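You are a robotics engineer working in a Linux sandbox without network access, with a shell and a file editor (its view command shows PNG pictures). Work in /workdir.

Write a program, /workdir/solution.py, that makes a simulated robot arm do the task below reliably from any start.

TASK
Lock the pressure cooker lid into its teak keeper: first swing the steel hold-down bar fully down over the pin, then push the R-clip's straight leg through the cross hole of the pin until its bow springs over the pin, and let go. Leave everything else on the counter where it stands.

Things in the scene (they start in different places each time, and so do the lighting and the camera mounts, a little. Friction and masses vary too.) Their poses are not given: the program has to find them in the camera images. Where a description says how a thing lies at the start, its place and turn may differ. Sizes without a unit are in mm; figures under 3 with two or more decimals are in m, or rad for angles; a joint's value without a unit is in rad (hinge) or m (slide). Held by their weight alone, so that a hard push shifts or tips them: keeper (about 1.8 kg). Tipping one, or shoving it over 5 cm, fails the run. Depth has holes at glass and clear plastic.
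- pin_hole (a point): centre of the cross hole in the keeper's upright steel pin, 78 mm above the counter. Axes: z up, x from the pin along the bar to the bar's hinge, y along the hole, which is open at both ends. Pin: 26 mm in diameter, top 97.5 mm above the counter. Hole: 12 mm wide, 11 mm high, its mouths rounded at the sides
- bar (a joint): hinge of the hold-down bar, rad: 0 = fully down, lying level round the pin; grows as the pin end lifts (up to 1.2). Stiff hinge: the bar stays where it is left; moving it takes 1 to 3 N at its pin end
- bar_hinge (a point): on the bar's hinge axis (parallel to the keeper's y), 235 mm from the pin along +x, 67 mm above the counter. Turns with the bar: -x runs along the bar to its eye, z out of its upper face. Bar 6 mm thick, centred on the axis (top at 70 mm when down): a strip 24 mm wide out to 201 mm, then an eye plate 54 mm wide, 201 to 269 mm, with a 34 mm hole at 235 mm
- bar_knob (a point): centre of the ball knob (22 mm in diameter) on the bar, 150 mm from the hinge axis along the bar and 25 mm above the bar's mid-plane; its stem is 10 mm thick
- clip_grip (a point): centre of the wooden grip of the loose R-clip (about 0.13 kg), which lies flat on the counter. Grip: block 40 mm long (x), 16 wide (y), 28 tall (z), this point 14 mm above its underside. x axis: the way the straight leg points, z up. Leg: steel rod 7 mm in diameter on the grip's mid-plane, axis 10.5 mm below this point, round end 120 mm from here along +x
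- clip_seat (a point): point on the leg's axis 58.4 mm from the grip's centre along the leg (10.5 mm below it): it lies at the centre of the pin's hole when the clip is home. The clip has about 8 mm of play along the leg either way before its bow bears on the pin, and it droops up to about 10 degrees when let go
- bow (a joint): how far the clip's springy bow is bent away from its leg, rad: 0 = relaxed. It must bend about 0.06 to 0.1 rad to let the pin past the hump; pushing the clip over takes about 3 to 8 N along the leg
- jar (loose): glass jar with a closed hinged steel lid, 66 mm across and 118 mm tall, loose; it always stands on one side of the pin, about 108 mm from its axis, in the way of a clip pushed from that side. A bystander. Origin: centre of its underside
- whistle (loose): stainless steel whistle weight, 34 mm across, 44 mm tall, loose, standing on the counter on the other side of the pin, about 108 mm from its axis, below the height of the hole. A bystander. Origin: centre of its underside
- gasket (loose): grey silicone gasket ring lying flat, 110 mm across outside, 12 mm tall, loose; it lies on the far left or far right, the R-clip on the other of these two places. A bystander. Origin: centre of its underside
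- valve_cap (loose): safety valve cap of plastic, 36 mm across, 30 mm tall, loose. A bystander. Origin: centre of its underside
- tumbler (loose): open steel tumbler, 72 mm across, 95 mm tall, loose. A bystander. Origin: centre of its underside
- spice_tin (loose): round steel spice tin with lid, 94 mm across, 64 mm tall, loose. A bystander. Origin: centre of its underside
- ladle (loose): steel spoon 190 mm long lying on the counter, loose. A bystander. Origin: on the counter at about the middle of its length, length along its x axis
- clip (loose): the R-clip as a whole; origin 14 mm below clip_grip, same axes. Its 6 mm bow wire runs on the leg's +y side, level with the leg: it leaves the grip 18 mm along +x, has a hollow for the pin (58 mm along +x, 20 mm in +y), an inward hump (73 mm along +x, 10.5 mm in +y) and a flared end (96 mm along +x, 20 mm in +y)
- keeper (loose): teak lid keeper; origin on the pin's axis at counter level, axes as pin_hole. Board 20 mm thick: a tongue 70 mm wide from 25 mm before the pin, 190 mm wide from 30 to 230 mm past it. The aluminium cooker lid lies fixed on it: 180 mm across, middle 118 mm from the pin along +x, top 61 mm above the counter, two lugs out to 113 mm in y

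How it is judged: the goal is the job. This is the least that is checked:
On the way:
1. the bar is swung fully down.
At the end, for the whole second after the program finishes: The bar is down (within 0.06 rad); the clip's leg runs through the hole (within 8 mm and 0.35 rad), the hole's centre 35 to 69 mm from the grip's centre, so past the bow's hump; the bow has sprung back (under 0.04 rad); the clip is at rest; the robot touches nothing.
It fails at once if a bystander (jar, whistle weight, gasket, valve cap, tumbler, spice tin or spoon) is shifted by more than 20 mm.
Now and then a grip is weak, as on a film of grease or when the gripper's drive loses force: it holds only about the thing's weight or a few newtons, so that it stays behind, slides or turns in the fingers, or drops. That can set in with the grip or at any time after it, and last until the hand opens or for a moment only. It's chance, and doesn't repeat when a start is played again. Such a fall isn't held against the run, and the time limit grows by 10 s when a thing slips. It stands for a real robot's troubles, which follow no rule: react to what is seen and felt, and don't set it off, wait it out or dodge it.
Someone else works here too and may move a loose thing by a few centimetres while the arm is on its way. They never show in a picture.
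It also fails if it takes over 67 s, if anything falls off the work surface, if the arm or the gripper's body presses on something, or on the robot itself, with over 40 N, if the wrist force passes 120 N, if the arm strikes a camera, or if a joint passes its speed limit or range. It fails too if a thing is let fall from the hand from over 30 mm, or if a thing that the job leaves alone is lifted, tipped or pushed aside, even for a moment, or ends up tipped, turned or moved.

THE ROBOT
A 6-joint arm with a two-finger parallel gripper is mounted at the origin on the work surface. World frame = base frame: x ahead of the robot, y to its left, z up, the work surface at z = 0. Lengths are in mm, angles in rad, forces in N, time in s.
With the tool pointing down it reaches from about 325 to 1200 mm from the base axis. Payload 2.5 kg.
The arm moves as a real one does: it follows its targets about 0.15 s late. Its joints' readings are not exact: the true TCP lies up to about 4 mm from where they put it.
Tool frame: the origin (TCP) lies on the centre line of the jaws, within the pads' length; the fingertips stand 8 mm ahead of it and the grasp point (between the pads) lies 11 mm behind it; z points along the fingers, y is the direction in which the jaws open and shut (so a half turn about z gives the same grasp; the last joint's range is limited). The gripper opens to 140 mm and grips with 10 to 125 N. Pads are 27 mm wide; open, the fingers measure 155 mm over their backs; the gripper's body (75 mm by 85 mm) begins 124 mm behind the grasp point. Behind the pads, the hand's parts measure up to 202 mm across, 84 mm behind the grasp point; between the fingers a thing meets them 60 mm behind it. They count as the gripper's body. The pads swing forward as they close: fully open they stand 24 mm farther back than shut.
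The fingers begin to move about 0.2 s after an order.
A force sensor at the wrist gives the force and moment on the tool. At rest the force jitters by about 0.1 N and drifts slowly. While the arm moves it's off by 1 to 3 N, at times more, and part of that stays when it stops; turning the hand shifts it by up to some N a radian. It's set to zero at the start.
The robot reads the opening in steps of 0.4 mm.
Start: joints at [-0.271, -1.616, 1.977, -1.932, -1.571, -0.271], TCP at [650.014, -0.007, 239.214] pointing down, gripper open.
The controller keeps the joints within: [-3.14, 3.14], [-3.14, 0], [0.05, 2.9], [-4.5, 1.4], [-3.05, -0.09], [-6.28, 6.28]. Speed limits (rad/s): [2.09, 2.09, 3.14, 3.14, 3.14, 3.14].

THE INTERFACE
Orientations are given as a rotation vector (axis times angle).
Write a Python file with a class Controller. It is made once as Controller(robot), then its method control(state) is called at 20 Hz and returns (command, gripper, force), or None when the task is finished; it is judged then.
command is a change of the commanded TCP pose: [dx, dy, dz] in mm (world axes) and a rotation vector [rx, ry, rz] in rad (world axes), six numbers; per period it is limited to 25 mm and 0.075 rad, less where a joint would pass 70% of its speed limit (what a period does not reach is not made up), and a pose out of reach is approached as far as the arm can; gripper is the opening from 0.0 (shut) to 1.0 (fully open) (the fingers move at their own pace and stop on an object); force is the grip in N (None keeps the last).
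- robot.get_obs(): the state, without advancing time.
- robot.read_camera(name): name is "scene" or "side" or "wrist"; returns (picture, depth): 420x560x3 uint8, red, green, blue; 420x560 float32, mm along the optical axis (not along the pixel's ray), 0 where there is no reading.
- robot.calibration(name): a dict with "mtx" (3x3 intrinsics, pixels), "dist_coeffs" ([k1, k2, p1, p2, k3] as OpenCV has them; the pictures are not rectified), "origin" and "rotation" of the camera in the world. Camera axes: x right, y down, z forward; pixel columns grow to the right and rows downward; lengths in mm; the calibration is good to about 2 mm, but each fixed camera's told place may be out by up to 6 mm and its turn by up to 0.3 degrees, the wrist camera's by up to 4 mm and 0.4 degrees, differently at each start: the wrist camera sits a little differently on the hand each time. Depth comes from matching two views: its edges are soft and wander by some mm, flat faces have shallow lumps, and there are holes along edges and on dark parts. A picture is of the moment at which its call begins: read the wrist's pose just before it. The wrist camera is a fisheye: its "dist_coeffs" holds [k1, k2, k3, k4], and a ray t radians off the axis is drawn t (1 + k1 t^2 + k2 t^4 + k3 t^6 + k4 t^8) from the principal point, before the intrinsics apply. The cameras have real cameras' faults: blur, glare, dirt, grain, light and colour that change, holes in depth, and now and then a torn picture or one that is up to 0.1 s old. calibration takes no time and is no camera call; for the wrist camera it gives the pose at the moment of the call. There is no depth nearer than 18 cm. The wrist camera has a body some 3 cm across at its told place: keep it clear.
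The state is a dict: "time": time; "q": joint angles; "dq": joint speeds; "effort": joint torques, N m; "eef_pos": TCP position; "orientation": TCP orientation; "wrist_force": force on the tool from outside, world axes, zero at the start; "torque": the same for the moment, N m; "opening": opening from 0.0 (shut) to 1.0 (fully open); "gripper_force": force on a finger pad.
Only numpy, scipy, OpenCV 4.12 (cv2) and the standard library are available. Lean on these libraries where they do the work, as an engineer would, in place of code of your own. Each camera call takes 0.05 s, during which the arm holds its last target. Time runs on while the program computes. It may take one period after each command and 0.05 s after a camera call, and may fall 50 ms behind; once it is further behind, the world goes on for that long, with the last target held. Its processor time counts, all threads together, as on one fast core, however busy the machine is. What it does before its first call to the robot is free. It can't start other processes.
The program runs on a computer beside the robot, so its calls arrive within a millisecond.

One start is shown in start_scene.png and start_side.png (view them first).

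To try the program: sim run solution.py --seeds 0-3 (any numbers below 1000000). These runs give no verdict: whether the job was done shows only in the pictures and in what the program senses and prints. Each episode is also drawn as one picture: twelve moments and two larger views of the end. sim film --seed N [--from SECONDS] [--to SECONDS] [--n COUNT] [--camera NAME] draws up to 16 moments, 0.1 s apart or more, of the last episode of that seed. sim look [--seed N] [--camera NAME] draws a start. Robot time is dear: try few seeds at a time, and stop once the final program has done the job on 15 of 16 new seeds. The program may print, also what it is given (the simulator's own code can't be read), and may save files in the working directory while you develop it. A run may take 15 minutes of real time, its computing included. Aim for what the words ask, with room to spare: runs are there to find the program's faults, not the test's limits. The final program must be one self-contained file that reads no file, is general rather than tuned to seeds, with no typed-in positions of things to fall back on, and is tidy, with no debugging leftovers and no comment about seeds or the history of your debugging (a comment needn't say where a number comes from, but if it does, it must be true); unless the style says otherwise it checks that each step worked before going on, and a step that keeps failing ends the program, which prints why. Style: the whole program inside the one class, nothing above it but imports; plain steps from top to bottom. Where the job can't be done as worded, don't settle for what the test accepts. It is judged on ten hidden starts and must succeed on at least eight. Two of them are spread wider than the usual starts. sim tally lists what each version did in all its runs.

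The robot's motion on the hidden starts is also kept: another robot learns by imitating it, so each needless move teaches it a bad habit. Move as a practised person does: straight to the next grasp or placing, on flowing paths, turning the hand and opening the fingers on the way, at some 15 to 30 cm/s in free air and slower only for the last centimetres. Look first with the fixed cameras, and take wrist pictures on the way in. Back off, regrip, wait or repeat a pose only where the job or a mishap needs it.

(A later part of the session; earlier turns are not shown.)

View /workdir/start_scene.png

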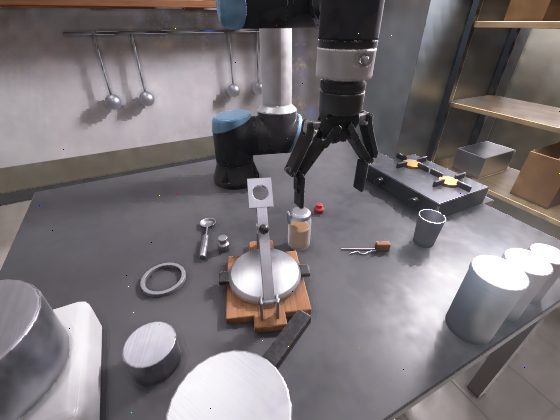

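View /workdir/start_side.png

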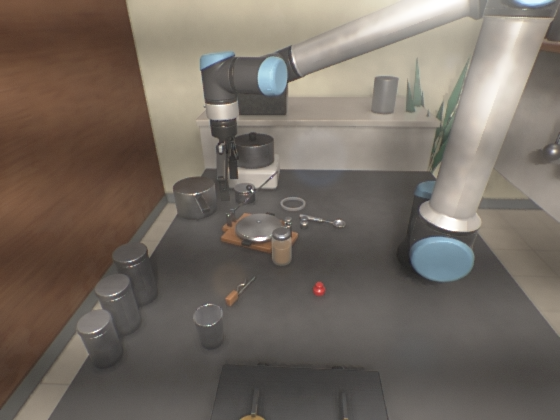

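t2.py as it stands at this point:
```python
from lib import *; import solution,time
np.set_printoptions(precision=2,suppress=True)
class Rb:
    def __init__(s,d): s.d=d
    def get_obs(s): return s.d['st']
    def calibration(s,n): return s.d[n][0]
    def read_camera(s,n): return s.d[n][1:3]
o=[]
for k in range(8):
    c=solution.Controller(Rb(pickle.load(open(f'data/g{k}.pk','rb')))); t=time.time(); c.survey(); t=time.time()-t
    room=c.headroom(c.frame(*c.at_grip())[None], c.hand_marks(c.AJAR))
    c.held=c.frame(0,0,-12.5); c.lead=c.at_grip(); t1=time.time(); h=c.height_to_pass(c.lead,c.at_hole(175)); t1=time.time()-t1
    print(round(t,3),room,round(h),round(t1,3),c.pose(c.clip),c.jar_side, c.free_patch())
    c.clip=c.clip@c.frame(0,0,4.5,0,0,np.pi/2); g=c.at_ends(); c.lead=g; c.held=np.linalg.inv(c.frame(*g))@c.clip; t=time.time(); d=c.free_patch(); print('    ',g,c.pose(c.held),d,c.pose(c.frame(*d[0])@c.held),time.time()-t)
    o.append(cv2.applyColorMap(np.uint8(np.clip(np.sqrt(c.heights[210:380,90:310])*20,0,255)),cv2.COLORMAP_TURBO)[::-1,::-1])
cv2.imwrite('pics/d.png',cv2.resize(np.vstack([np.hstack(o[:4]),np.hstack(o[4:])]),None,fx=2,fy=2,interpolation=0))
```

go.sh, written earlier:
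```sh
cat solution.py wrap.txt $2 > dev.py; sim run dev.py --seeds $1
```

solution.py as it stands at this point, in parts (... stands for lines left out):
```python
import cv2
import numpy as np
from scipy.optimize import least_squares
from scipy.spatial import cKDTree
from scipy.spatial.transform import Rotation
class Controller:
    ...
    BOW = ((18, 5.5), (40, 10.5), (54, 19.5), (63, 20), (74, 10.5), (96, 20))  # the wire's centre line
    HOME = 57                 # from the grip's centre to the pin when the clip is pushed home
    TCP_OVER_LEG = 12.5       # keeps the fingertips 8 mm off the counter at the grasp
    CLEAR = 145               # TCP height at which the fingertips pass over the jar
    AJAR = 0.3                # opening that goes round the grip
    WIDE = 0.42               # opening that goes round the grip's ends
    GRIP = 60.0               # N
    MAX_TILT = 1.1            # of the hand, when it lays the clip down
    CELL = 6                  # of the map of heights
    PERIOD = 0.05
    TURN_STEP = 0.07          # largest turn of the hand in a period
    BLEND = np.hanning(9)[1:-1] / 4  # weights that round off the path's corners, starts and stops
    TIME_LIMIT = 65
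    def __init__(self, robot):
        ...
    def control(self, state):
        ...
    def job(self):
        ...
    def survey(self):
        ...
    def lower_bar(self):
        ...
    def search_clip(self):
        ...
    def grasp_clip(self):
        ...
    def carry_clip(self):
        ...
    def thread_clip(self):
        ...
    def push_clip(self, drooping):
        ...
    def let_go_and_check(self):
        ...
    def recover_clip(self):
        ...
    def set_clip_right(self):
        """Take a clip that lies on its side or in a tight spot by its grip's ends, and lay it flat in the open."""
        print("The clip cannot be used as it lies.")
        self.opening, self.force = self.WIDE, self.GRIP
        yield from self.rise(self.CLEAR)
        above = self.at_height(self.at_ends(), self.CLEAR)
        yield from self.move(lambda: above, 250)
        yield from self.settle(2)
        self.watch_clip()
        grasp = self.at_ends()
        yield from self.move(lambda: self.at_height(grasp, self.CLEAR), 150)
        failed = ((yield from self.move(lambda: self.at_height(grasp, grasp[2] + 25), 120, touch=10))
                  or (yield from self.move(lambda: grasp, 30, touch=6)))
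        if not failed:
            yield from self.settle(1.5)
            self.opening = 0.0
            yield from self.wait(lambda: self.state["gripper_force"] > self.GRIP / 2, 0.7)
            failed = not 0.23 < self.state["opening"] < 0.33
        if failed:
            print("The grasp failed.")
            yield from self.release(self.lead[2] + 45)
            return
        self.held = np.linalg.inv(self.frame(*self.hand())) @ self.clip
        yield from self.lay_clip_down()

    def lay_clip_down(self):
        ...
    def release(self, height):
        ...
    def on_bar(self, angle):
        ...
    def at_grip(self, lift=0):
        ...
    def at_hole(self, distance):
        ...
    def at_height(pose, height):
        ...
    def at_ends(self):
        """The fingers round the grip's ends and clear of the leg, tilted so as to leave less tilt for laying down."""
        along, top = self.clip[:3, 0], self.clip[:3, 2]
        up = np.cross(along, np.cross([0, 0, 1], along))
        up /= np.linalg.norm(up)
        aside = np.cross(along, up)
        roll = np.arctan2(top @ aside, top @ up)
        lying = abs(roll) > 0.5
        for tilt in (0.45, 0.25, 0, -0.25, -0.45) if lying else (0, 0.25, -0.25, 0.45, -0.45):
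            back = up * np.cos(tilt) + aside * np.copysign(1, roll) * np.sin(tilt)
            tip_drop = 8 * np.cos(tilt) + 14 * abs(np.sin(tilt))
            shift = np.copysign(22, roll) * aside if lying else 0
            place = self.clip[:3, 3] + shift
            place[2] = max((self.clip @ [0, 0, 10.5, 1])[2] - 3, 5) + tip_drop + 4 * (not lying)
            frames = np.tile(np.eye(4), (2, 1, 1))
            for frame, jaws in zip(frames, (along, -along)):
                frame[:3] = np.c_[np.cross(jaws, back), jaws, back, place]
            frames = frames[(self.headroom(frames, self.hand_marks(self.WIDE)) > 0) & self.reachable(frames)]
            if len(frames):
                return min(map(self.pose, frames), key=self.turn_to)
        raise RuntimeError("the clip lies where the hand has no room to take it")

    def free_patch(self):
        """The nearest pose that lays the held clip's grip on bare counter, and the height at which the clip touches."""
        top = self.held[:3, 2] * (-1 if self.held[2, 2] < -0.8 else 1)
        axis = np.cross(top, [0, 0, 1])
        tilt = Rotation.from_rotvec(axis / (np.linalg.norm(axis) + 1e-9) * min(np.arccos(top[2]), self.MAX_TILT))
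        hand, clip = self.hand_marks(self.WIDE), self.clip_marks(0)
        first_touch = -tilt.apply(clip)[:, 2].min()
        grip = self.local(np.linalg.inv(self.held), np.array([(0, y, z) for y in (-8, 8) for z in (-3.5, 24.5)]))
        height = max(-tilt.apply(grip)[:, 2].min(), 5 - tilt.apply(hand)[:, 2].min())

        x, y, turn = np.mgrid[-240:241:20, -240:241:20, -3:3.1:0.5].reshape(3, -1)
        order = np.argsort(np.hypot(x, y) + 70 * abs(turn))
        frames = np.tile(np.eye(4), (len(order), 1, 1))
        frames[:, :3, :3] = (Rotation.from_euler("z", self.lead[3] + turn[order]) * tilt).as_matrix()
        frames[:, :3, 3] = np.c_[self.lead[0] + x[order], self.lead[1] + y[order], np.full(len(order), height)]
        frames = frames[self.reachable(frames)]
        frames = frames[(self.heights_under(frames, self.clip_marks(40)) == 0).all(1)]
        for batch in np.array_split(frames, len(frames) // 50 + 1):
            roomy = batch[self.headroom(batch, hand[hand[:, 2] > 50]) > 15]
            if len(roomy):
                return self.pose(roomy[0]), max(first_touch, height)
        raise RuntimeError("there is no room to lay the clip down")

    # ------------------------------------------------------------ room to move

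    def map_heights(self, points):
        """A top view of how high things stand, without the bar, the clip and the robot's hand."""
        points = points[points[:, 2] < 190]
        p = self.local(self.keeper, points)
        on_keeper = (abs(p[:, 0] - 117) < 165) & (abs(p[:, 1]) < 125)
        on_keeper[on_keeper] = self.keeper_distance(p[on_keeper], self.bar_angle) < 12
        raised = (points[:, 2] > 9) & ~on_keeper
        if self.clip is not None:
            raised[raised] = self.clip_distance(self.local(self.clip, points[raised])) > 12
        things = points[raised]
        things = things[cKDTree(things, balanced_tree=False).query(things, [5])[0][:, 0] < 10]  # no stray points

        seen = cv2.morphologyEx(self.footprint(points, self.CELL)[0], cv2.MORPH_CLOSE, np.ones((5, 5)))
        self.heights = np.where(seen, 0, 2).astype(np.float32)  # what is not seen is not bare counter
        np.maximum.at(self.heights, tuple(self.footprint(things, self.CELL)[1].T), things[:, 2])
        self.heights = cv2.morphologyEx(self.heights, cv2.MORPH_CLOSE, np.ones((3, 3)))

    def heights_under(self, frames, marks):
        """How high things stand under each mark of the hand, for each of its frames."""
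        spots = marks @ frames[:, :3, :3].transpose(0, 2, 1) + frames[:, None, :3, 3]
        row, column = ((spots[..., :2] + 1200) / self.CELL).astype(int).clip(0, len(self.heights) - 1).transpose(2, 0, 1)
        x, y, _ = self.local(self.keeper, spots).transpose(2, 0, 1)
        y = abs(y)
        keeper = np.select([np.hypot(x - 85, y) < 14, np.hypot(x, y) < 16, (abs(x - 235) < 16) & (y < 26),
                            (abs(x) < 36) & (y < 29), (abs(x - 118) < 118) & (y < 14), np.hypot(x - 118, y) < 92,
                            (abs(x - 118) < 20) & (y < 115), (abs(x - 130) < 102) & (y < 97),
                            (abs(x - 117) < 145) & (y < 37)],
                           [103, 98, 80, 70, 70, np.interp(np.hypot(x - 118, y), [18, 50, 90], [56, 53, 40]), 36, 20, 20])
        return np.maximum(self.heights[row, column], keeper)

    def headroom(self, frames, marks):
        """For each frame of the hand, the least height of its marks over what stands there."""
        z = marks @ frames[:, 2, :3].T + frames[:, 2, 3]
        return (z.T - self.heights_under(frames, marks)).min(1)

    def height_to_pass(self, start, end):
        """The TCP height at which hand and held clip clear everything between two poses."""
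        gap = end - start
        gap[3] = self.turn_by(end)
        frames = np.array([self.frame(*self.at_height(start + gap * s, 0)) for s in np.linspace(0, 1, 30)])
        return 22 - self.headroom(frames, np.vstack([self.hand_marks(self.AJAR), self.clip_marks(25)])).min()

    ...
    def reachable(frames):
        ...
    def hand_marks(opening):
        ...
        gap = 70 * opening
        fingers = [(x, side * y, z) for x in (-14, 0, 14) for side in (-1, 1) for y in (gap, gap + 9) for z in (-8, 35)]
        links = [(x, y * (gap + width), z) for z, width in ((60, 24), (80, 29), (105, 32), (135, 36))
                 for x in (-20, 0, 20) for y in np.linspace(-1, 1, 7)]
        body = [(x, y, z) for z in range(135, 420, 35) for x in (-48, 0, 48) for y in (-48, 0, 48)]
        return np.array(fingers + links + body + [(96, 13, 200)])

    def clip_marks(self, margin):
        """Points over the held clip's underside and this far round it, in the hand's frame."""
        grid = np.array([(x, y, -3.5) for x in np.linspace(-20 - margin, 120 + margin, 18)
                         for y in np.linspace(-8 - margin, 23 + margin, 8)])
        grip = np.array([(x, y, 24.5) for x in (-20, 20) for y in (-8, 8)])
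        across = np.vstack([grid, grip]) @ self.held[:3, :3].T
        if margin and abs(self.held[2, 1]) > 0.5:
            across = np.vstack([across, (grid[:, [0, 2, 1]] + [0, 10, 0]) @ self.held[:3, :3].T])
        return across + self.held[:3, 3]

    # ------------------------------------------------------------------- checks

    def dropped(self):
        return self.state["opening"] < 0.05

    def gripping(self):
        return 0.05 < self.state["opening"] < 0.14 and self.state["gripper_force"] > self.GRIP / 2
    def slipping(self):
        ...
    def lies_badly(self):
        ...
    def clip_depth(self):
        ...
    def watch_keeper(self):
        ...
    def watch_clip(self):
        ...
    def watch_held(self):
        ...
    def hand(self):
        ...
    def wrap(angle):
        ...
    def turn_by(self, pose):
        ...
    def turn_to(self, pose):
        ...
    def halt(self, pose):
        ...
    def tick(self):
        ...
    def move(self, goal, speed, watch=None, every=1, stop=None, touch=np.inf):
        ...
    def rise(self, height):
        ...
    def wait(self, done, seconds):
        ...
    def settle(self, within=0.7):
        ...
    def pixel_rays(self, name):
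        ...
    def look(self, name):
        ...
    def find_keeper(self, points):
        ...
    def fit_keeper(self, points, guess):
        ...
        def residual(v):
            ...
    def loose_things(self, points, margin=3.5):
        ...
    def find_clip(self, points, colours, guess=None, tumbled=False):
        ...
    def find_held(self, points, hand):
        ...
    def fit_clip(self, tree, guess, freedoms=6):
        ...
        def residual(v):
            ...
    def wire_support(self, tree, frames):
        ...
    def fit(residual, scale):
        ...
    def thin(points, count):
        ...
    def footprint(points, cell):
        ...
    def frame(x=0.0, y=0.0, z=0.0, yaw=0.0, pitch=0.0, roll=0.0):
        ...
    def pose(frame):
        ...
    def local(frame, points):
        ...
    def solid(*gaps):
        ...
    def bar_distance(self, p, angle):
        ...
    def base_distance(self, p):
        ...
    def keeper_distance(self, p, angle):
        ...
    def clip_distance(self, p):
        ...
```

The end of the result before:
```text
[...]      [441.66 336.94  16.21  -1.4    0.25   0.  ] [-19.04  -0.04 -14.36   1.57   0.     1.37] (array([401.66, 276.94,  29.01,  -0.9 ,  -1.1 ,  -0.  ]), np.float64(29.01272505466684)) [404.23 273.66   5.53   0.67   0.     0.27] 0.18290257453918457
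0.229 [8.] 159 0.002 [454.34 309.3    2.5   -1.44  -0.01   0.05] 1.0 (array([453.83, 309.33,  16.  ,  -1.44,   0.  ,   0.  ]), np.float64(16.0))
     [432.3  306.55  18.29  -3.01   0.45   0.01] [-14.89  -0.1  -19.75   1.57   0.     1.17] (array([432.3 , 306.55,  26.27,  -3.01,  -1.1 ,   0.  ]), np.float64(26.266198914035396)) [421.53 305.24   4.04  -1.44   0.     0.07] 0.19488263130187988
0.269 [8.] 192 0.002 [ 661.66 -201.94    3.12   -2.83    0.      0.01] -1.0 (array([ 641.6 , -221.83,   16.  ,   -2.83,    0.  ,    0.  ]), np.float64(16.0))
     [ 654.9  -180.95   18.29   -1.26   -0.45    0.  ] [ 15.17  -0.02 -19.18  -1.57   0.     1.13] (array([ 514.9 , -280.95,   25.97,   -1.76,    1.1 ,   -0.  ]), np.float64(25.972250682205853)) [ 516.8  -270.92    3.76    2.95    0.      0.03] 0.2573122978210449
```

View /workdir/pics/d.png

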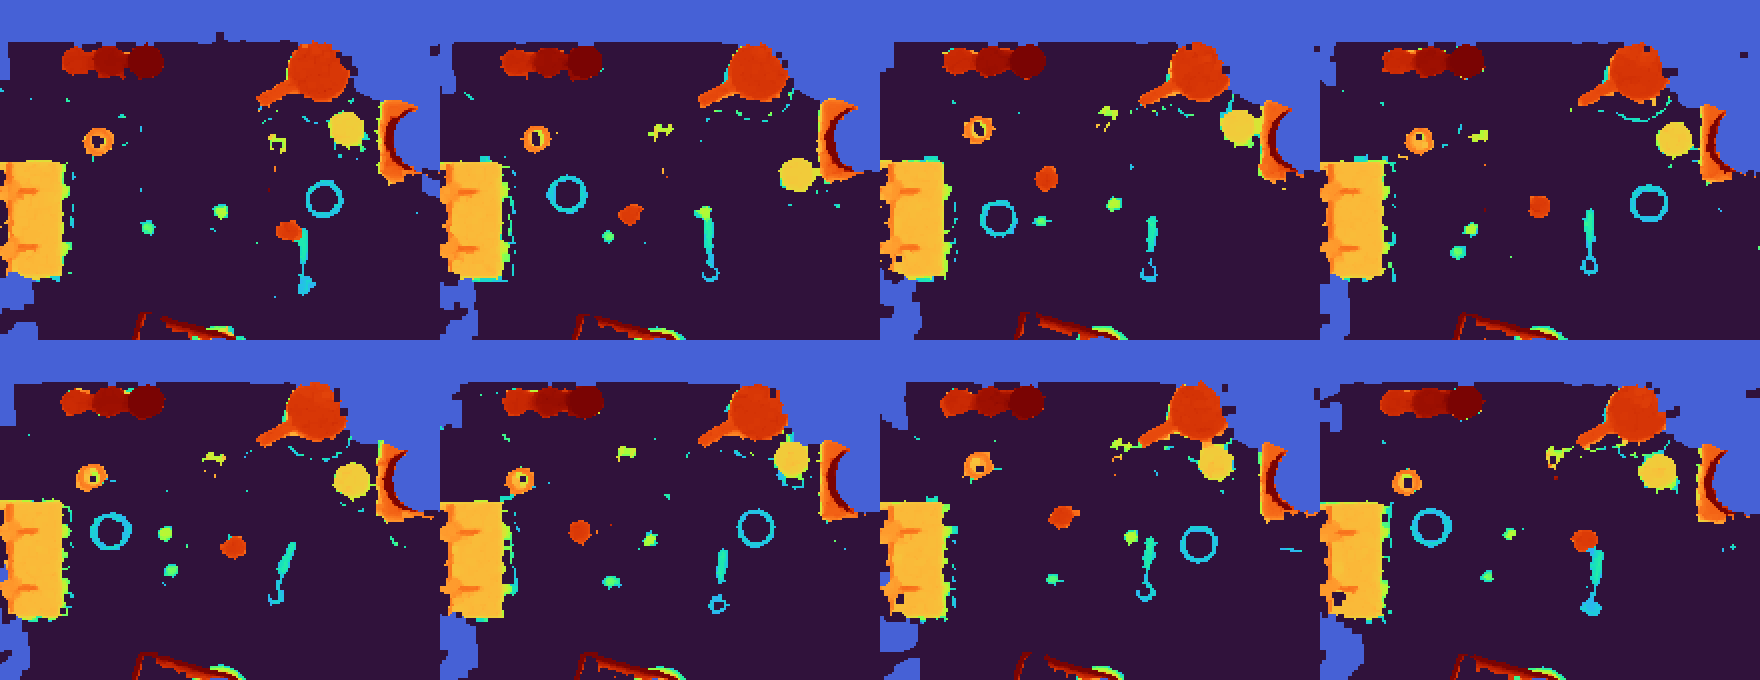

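```bash
cd /workdir; python3 - <<'E'
s=open('solution.py').read()
def rep(a,b,n=1):
    global s
    assert s.count(a)>=1,a
    s=s.replace(a,b)
def section(start,end,new):
    global s
    i=s.index(start); j=s.index(end,i); s=s[:i]+new+s[j:]
section("    def map_heights","    def headroom",'''    def map_heights(self, points):
        """A top view of how high things stand, leaving out the keeper, the clip and the robot's hand."""
        seen = cv2.morphologyEx(self.footprint(points, self.CELL)[0], cv2.MORPH_CLOSE, np.ones((5, 5)))
        things = points[(points[:, 2] > 9) & (points[:, 2] < 190)]
        p = self.local(self.keeper, things)
        near = np.hypot(p[:, 0] - 100, p[:, 1]) < 190
        near[near] = (p[near, 2] > 125) | (self.keeper_height(p[near]) > 0) | (self.keeper_distance(p[near], self.bar_angle) < 12)
        things = things[~near]
        if self.clip is not None:
            things = things[self.clip_distance(self.local(self.clip, things)) > 12]
        things = things[cKDTree(things, balanced_tree=False).query(things, [7])[0][:, 0] < 10]  # no stray points

        self.heights = np.where(seen, 0, 2).astype(np.float32)  # what is not seen is not bare counter
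        np.maximum.at(self.heights, tuple(self.footprint(things, self.CELL)[1].T), things[:, 2])
        self.heights = cv2.morphologyEx(self.heights, cv2.MORPH_CLOSE, np.ones((3, 3)))

    @staticmethod
    def keeper_height(p):
        """How high the keeper stands at points in its frame, with the bar down."""
        x, y = p[..., 0], abs(p[..., 1])
        radius = np.hypot(x - 118, y)
        parts = [(np.hypot(x - 85, y) < 14, 103),                                    # knob
                 (np.hypot(x, y) < 16, 98),                                          # pin
                 ((abs(x - 235) < 18) & (y < 28), 80),                               # hinge
                 ((abs(x) < 36) & (y < 29) | (abs(x - 118) < 118) & (y < 14), 70),   # bar
                 (radius < 92, np.interp(radius, [18, 50, 90], [56, 53, 40])),       # lid
                 ((abs(x - 118) < 20) & (y < 115), 36),                              # lugs
                 ((abs(x - 130) < 102) & (y < 97) | (abs(x - 117) < 145) & (y < 37), 20)]  # board
        return np.select(*zip(*parts))

    def heights_under(self, frames, marks):
        """How high things stand under each mark of the hand, for each of its frames."""
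        spots = marks @ frames[:, :3, :3].transpose(0, 2, 1) + frames[:, None, :3, 3]
        cells = ((spots[..., :2] + 1200) / self.CELL).astype(int).clip(0, len(self.heights) - 1)
        return np.maximum(self.heights[cells[..., 0], cells[..., 1]], self.keeper_height(self.local(self.keeper, spots)))

''')
section("        lying = abs(roll) > 0.5","            frames = np.tile(np.eye(4), (2, 1, 1))",'''        on_side = abs(roll) > 0.5
        aside *= np.copysign(1, roll)
        underside = self.clip[2, 3] + (self.GRIP_EDGES @ self.clip[2, :3]).min()
        wanted = max(0, abs(roll) - self.MAX_TILT - 0.6)
        for tilt in sorted((0, 0.25, -0.25, 0.45, -0.45), key=lambda tilt: abs(tilt - wanted)):
            back = up * np.cos(tilt) + aside * np.sin(tilt)
            place = self.clip[:3, 3] + 22 * aside * on_side
            place[2] = max(underside, 0) + (3 if on_side else 12) + 8 * np.cos(tilt) + 14 * abs(np.sin(tilt))
''')
rep('''        grip = self.local(np.linalg.inv(self.held), np.array([(0, y, z) for y in (-8, 8) for z in (-3.5, 24.5)]))
''','''        grip = self.GRIP_EDGES @ self.held[:3, :3].T + self.held[:3, 3]
''')
rep('''    HOME = 57 ''','''    GRIP_EDGES = np.array([(0, y, z) for y in (-8, 8) for z in (-3.5, 24.5)])  # the middles of its long edges
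    HOME = 57 ''')
section("    def clip_marks","    # ------------------------------------------------------------------- checks",'''    def clip_marks(self, margin):
        """Points on the held clip and this far round it, in the hand's frame."""
        length = np.linspace(-20 - margin, 120 + margin, 18)
        flat = [(x, y, -3.5) for x in length for y in np.linspace(-8 - margin, 23 + margin, 8)]
        upright = [(x, 0, z) for x in length for z in np.linspace(-margin, 24.5 + margin, 7)]
        marks = flat + upright if margin and abs(self.held[2, 1]) > 0.5 else flat
        return np.vstack([marks, self.GRIP_EDGES]) @ self.held[:3, :3].T + self.held[:3, 3]

''')
section("        failed = ((yield from self.move(lambda: self.at_height(grasp, grasp[2] + 25)","        if failed:\n",'''        if not (yield from self.move(lambda: self.at_height(grasp, grasp[2] + 25), 120, touch=10)):
            if (yield from self.move(lambda: grasp, 25, touch=5)):
                yield from self.rise(self.lead[2] + 2)
        failed = self.lead[2] > grasp[2] + 7
        if not failed:
            yield from self.settle(1.5)
            self.opening = 0.0
            yield from self.wait(lambda: self.state["gripper_force"] > self.GRIP / 2, 0.7)
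            failed = not 0.23 < self.state["opening"] < 0.33
''')
rep("""        self.held = np.linalg.inv(self.frame(*self.hand())) @ self.clip
        yield from self.lay""","""        self.held, self.misses = np.linalg.inv(self.frame(*self.hand())) @ self.clip, 0
        yield from self.lay""")
open('solution.py','w').write(s)
E
OMP_NUM_THREADS=1 python3 t2.py | cut -c1-130; bash go.sh 20-25 drop.txt
```

```text
0.303 [8.] 131 0.002 [511.49 263.8    3.03   0.21  -0.     0.02] -1.0 (array([511.54, 263.58,  16.  ,  -0.29,   0.  ,   0.  ]), np
     [516.01 242.17  11.    -1.36   0.     0.  ] [-22.    -0.    -3.48   1.57   0.     1.59] (array([516.01, 222.17,  28.05,  -1.3
0.23 [8.] 108 0.002 [ 627.05 -346.57    2.87    1.8    -0.     -0.02] 1.0 (array([ 666.84, -346.65,   16.  ,    1.8 ,    0.  ,    
     [ 648.4  -341.68   11.      0.23    0.      0.  ] [-22.    -0.01  -3.64   1.57   0.     1.55] (array([ 668.4 , -321.68,   27.
0.244 [8.] 108 0.002 [ 500.82 -177.77    2.8    -1.56    0.      0.05] 1.0 (array([ 500.32, -177.78,   16.  ,   -1.56,    0.  ,   
     [ 478.61 -177.91   11.     -3.14    0.     -0.  ] [-22.     0.    -3.71   1.57   0.     1.62] (array([ 478.61, -177.91,   28.
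0.238 [8.] 86 0.002 [396.69 374.9    2.02   0.15  -0.01   0.03] -1.0 (array([396.62, 354.52,  16.  ,   0.15,   0.  ,   0.  ]), np.
     [399.92 352.98  11.     1.72   0.    -0.01] [22.    0.06 -4.48 -1.57 -0.    1.61] (array([419.92, 292.98,  28.57,   2.72,   1
0.228 [8.] 159 0.002 [ 577.47 -192.92    3.11   -2.2    -0.      0.04] -1.0 (array([ 577.13, -192.67,   16.  ,   -2.2 ,    0.  ,  
     [ 559.51 -179.9    11.      2.51   -0.      0.  ] [-22.    -0.    -3.39   1.57   0.     1.61] (array([ 519.51, -159.9 ,   28.
0.244 [8.] 161 0.002 [437.85 358.84   2.52   0.17  -0.     0.05] 1.0 (array([437.9 , 358.29,  16.  ,   0.17,   0.  ,   0.  ]), np.
     [441.66 336.94  11.    -1.4    0.     0.  ] [-22.    -0.02  -3.99   1.57  -0.     1.62] (array([421.66, 276.94,  28.45,  -0.9
0.242 [8.] 159 0.003 [454.34 309.3    2.5   -1.44  -0.01   0.05] 1.0 (array([453.83, 309.33,  16.  ,  -1.44,   0.  ,   0.  ]), np.
     [432.3  306.55  11.    -3.02   0.     0.01] [-22.    -0.03  -4.01   1.57   0.     1.62] (array([432.3 , 306.55,  28.43,  -3.0
0.257 [8.] 159 0.002 [ 661.66 -201.94    3.12   -2.83    0.      0.01] -1.0 (array([ 641.6 , -221.83,   16.  ,   -2.83,    0.  ,  
     [ 654.9  -180.95   11.     -1.26    0.      0.  ] [22.   -0.01 -3.38 -1.57  0.    1.58] (array([ 534.9 , -260.95,   27.95,   
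seed 20: ran (12.84 s, 0.64 s of it while the program computed)
  peaks (forces smoothed over 0.04 s; joint_speed as a share of its limit): {'wrist_N': 26.62, 'joint_speed': 0.49}; upsets: ['clip was moved 26 mm at 4.6 s']
  printed:
    tag 6673
    TEST loosen at 9.46 [ 378.301 -135.177  159.542]
    The clip has slipped.
    The clip cannot be used as it lies.
    Gave up: the clip lies where the hand has no room to take it.
    tag 6673 t 11.0 lower@0.1 grasp@3.8 carry@7.4 recover@9.7 lay@9.9 search@11.0 set@11.0 depth None bar -0.002 pics 23 weak ticks 0
seed 21: ran (44.88 s, 1.88 s of it while the program computed)
  peaks (forces smoothed over 0.04 s; joint_speed as a share of its limit): {'wrist_N': 28.69, 'joint_speed': 0.43}
  printed:
    tag 5568
    TEST loosen at 7.8 [ 555.935 -263.981   92.385]
    The clip has slipped.
    The clip cannot be used as it lies.
    The clip cannot be used as it lies.
    The clip cannot be used as it lies.
    The clip cannot be used as it lies.
    The clip cannot be used as it lies.
    The clip cannot be used as it lies.
    The clip cannot be used as it lies.
    Gave up: the clip does not go home.
    tag 5568 t 43.5 lower@0.1 grasp@3.7 carry@7.0 recover@8.1 lay@8.2 search@9.3 set@9.3 lay@13.5 set@14.8 lay@18.4 set@19.6 lay@23.2 set@24.4 lay@27.9 set@29.2 lay@32.7 set@34.0 lay@37.5 set@38.8 lay@42.3 depth None bar -0.001 pics 32 weak ticks 0
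seed 22: ran (19.43 s, 0.18 s of it while the program computed)
  peaks (forces smoothed over 0.04 s; joint_speed as a share of its limit): {'wrist_N': 28.95, 'joint_speed': 0.56}
  printed:
    tag 6688
    TEST loosen at 9.38 [542.386 249.32  101.604]
    The clip has slipped.
    The bar is down and the clip is home.
    tag 6688 t 18.1 lower@0.1 grasp@3.8 carry@8.0 recover@9.6 lay@9.8 grasp@10.9 carry@13.1 thread@15.1 push@15.9 let@17.1 depth 59.30142553408402 bar -0.003 pics 34 weak ticks 0
seed 23: ran (48.98 s, 2.08 s of it while the program computed)
  peaks (forces smoothed over 0.04 s; joint_speed as a share of its limit): {'wrist_N': 28.42, 'joint_speed': 0.56}; upsets: ['clip was moved 27 mm at 4.3 s']
  printed:
    tag 6099
    TEST loosen at 10.19 [517.235  74.47  158.627]
    The clip has slipped.
    The clip cannot be used as it lies.
    The clip cannot be used as it lies.
    The clip cannot be used as it lies.
    The clip cannot be used as it lies.
    The clip cannot be used as it lies.
    The clip cannot be used as it lies.
    The clip cannot be used as it lies.
    Gave up: the clip does not go home.
    tag 6099 t 47.6 lower@0.1 grasp@3.7 carry@7.4 recover@10.4 lay@10.7 search@11.8 set@11.8 lay@16.2 set@17.7 lay@21.2 set@22.6 lay@26.2 set@27.6 lay@31.2 set@32.5 lay@36.1 set@37.6 lay@41.1 set@42.6 lay@46.1 depth None bar -0.000 pics 37 weak ticks 0
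seed 24: ran (12.73 s, 0.38 s of it while the program computed)
  peaks (forces smoothed over 0.04 s; joint_speed as a share of its limit): {'wrist_N': 30.02, 'joint_speed': 0.56}; upsets: ['clip was moved 35 mm at 4.9 s']
  printed:
    tag 6838
    TEST loosen at 9.57 [550.717 167.376 158.418]
    The clip has slipped.
    The clip cannot be used as it lies.
    Gave up: the clip lies where the hand has no room to take it.
    tag 6838 t 11.2 lower@0.1 grasp@3.8 carry@7.7 recover@9.8 lay@10.1 search@11.2 set@11.2 depth None bar -0.001 pics 22 weak ticks 0
seed 25: ran (14.15 s, 0.35 s of it while the program computed)
  peaks (forces smoothed over 0.04 s; joint_speed as a share of its limit): {'wrist_N': 32.73, 'joint_speed': 0.51}
  printed:
    tag 6197
    TEST loosen at 10.12 [442.297 136.096 161.224]
    The clip has slipped.
    The clip cannot be used as it lies.
    Gave up: the clip lies where the hand has no room to take it.
    tag 6197 t 12.8 lower@0.1 grasp@3.6 carry@7.9 recover@10.4 lay@10.6 set@11.4 depth None bar -0.001 pics 23 weak ticks 0
seed 20 drawn, picture: /workdir/pics/film_40_20.png
seed 21 drawn, picture: /workdir/pics/film_40_21.png
seed 22 drawn, picture: /workdir/pics/film_40_22.png
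seed 23 drawn, picture: /workdir/pics/film_40_23.png
seed 24 drawn, picture: /workdir/pics/film_40_24.png
seed 25 drawn, picture: /workdir/pics/film_40_25.png
6 run
```

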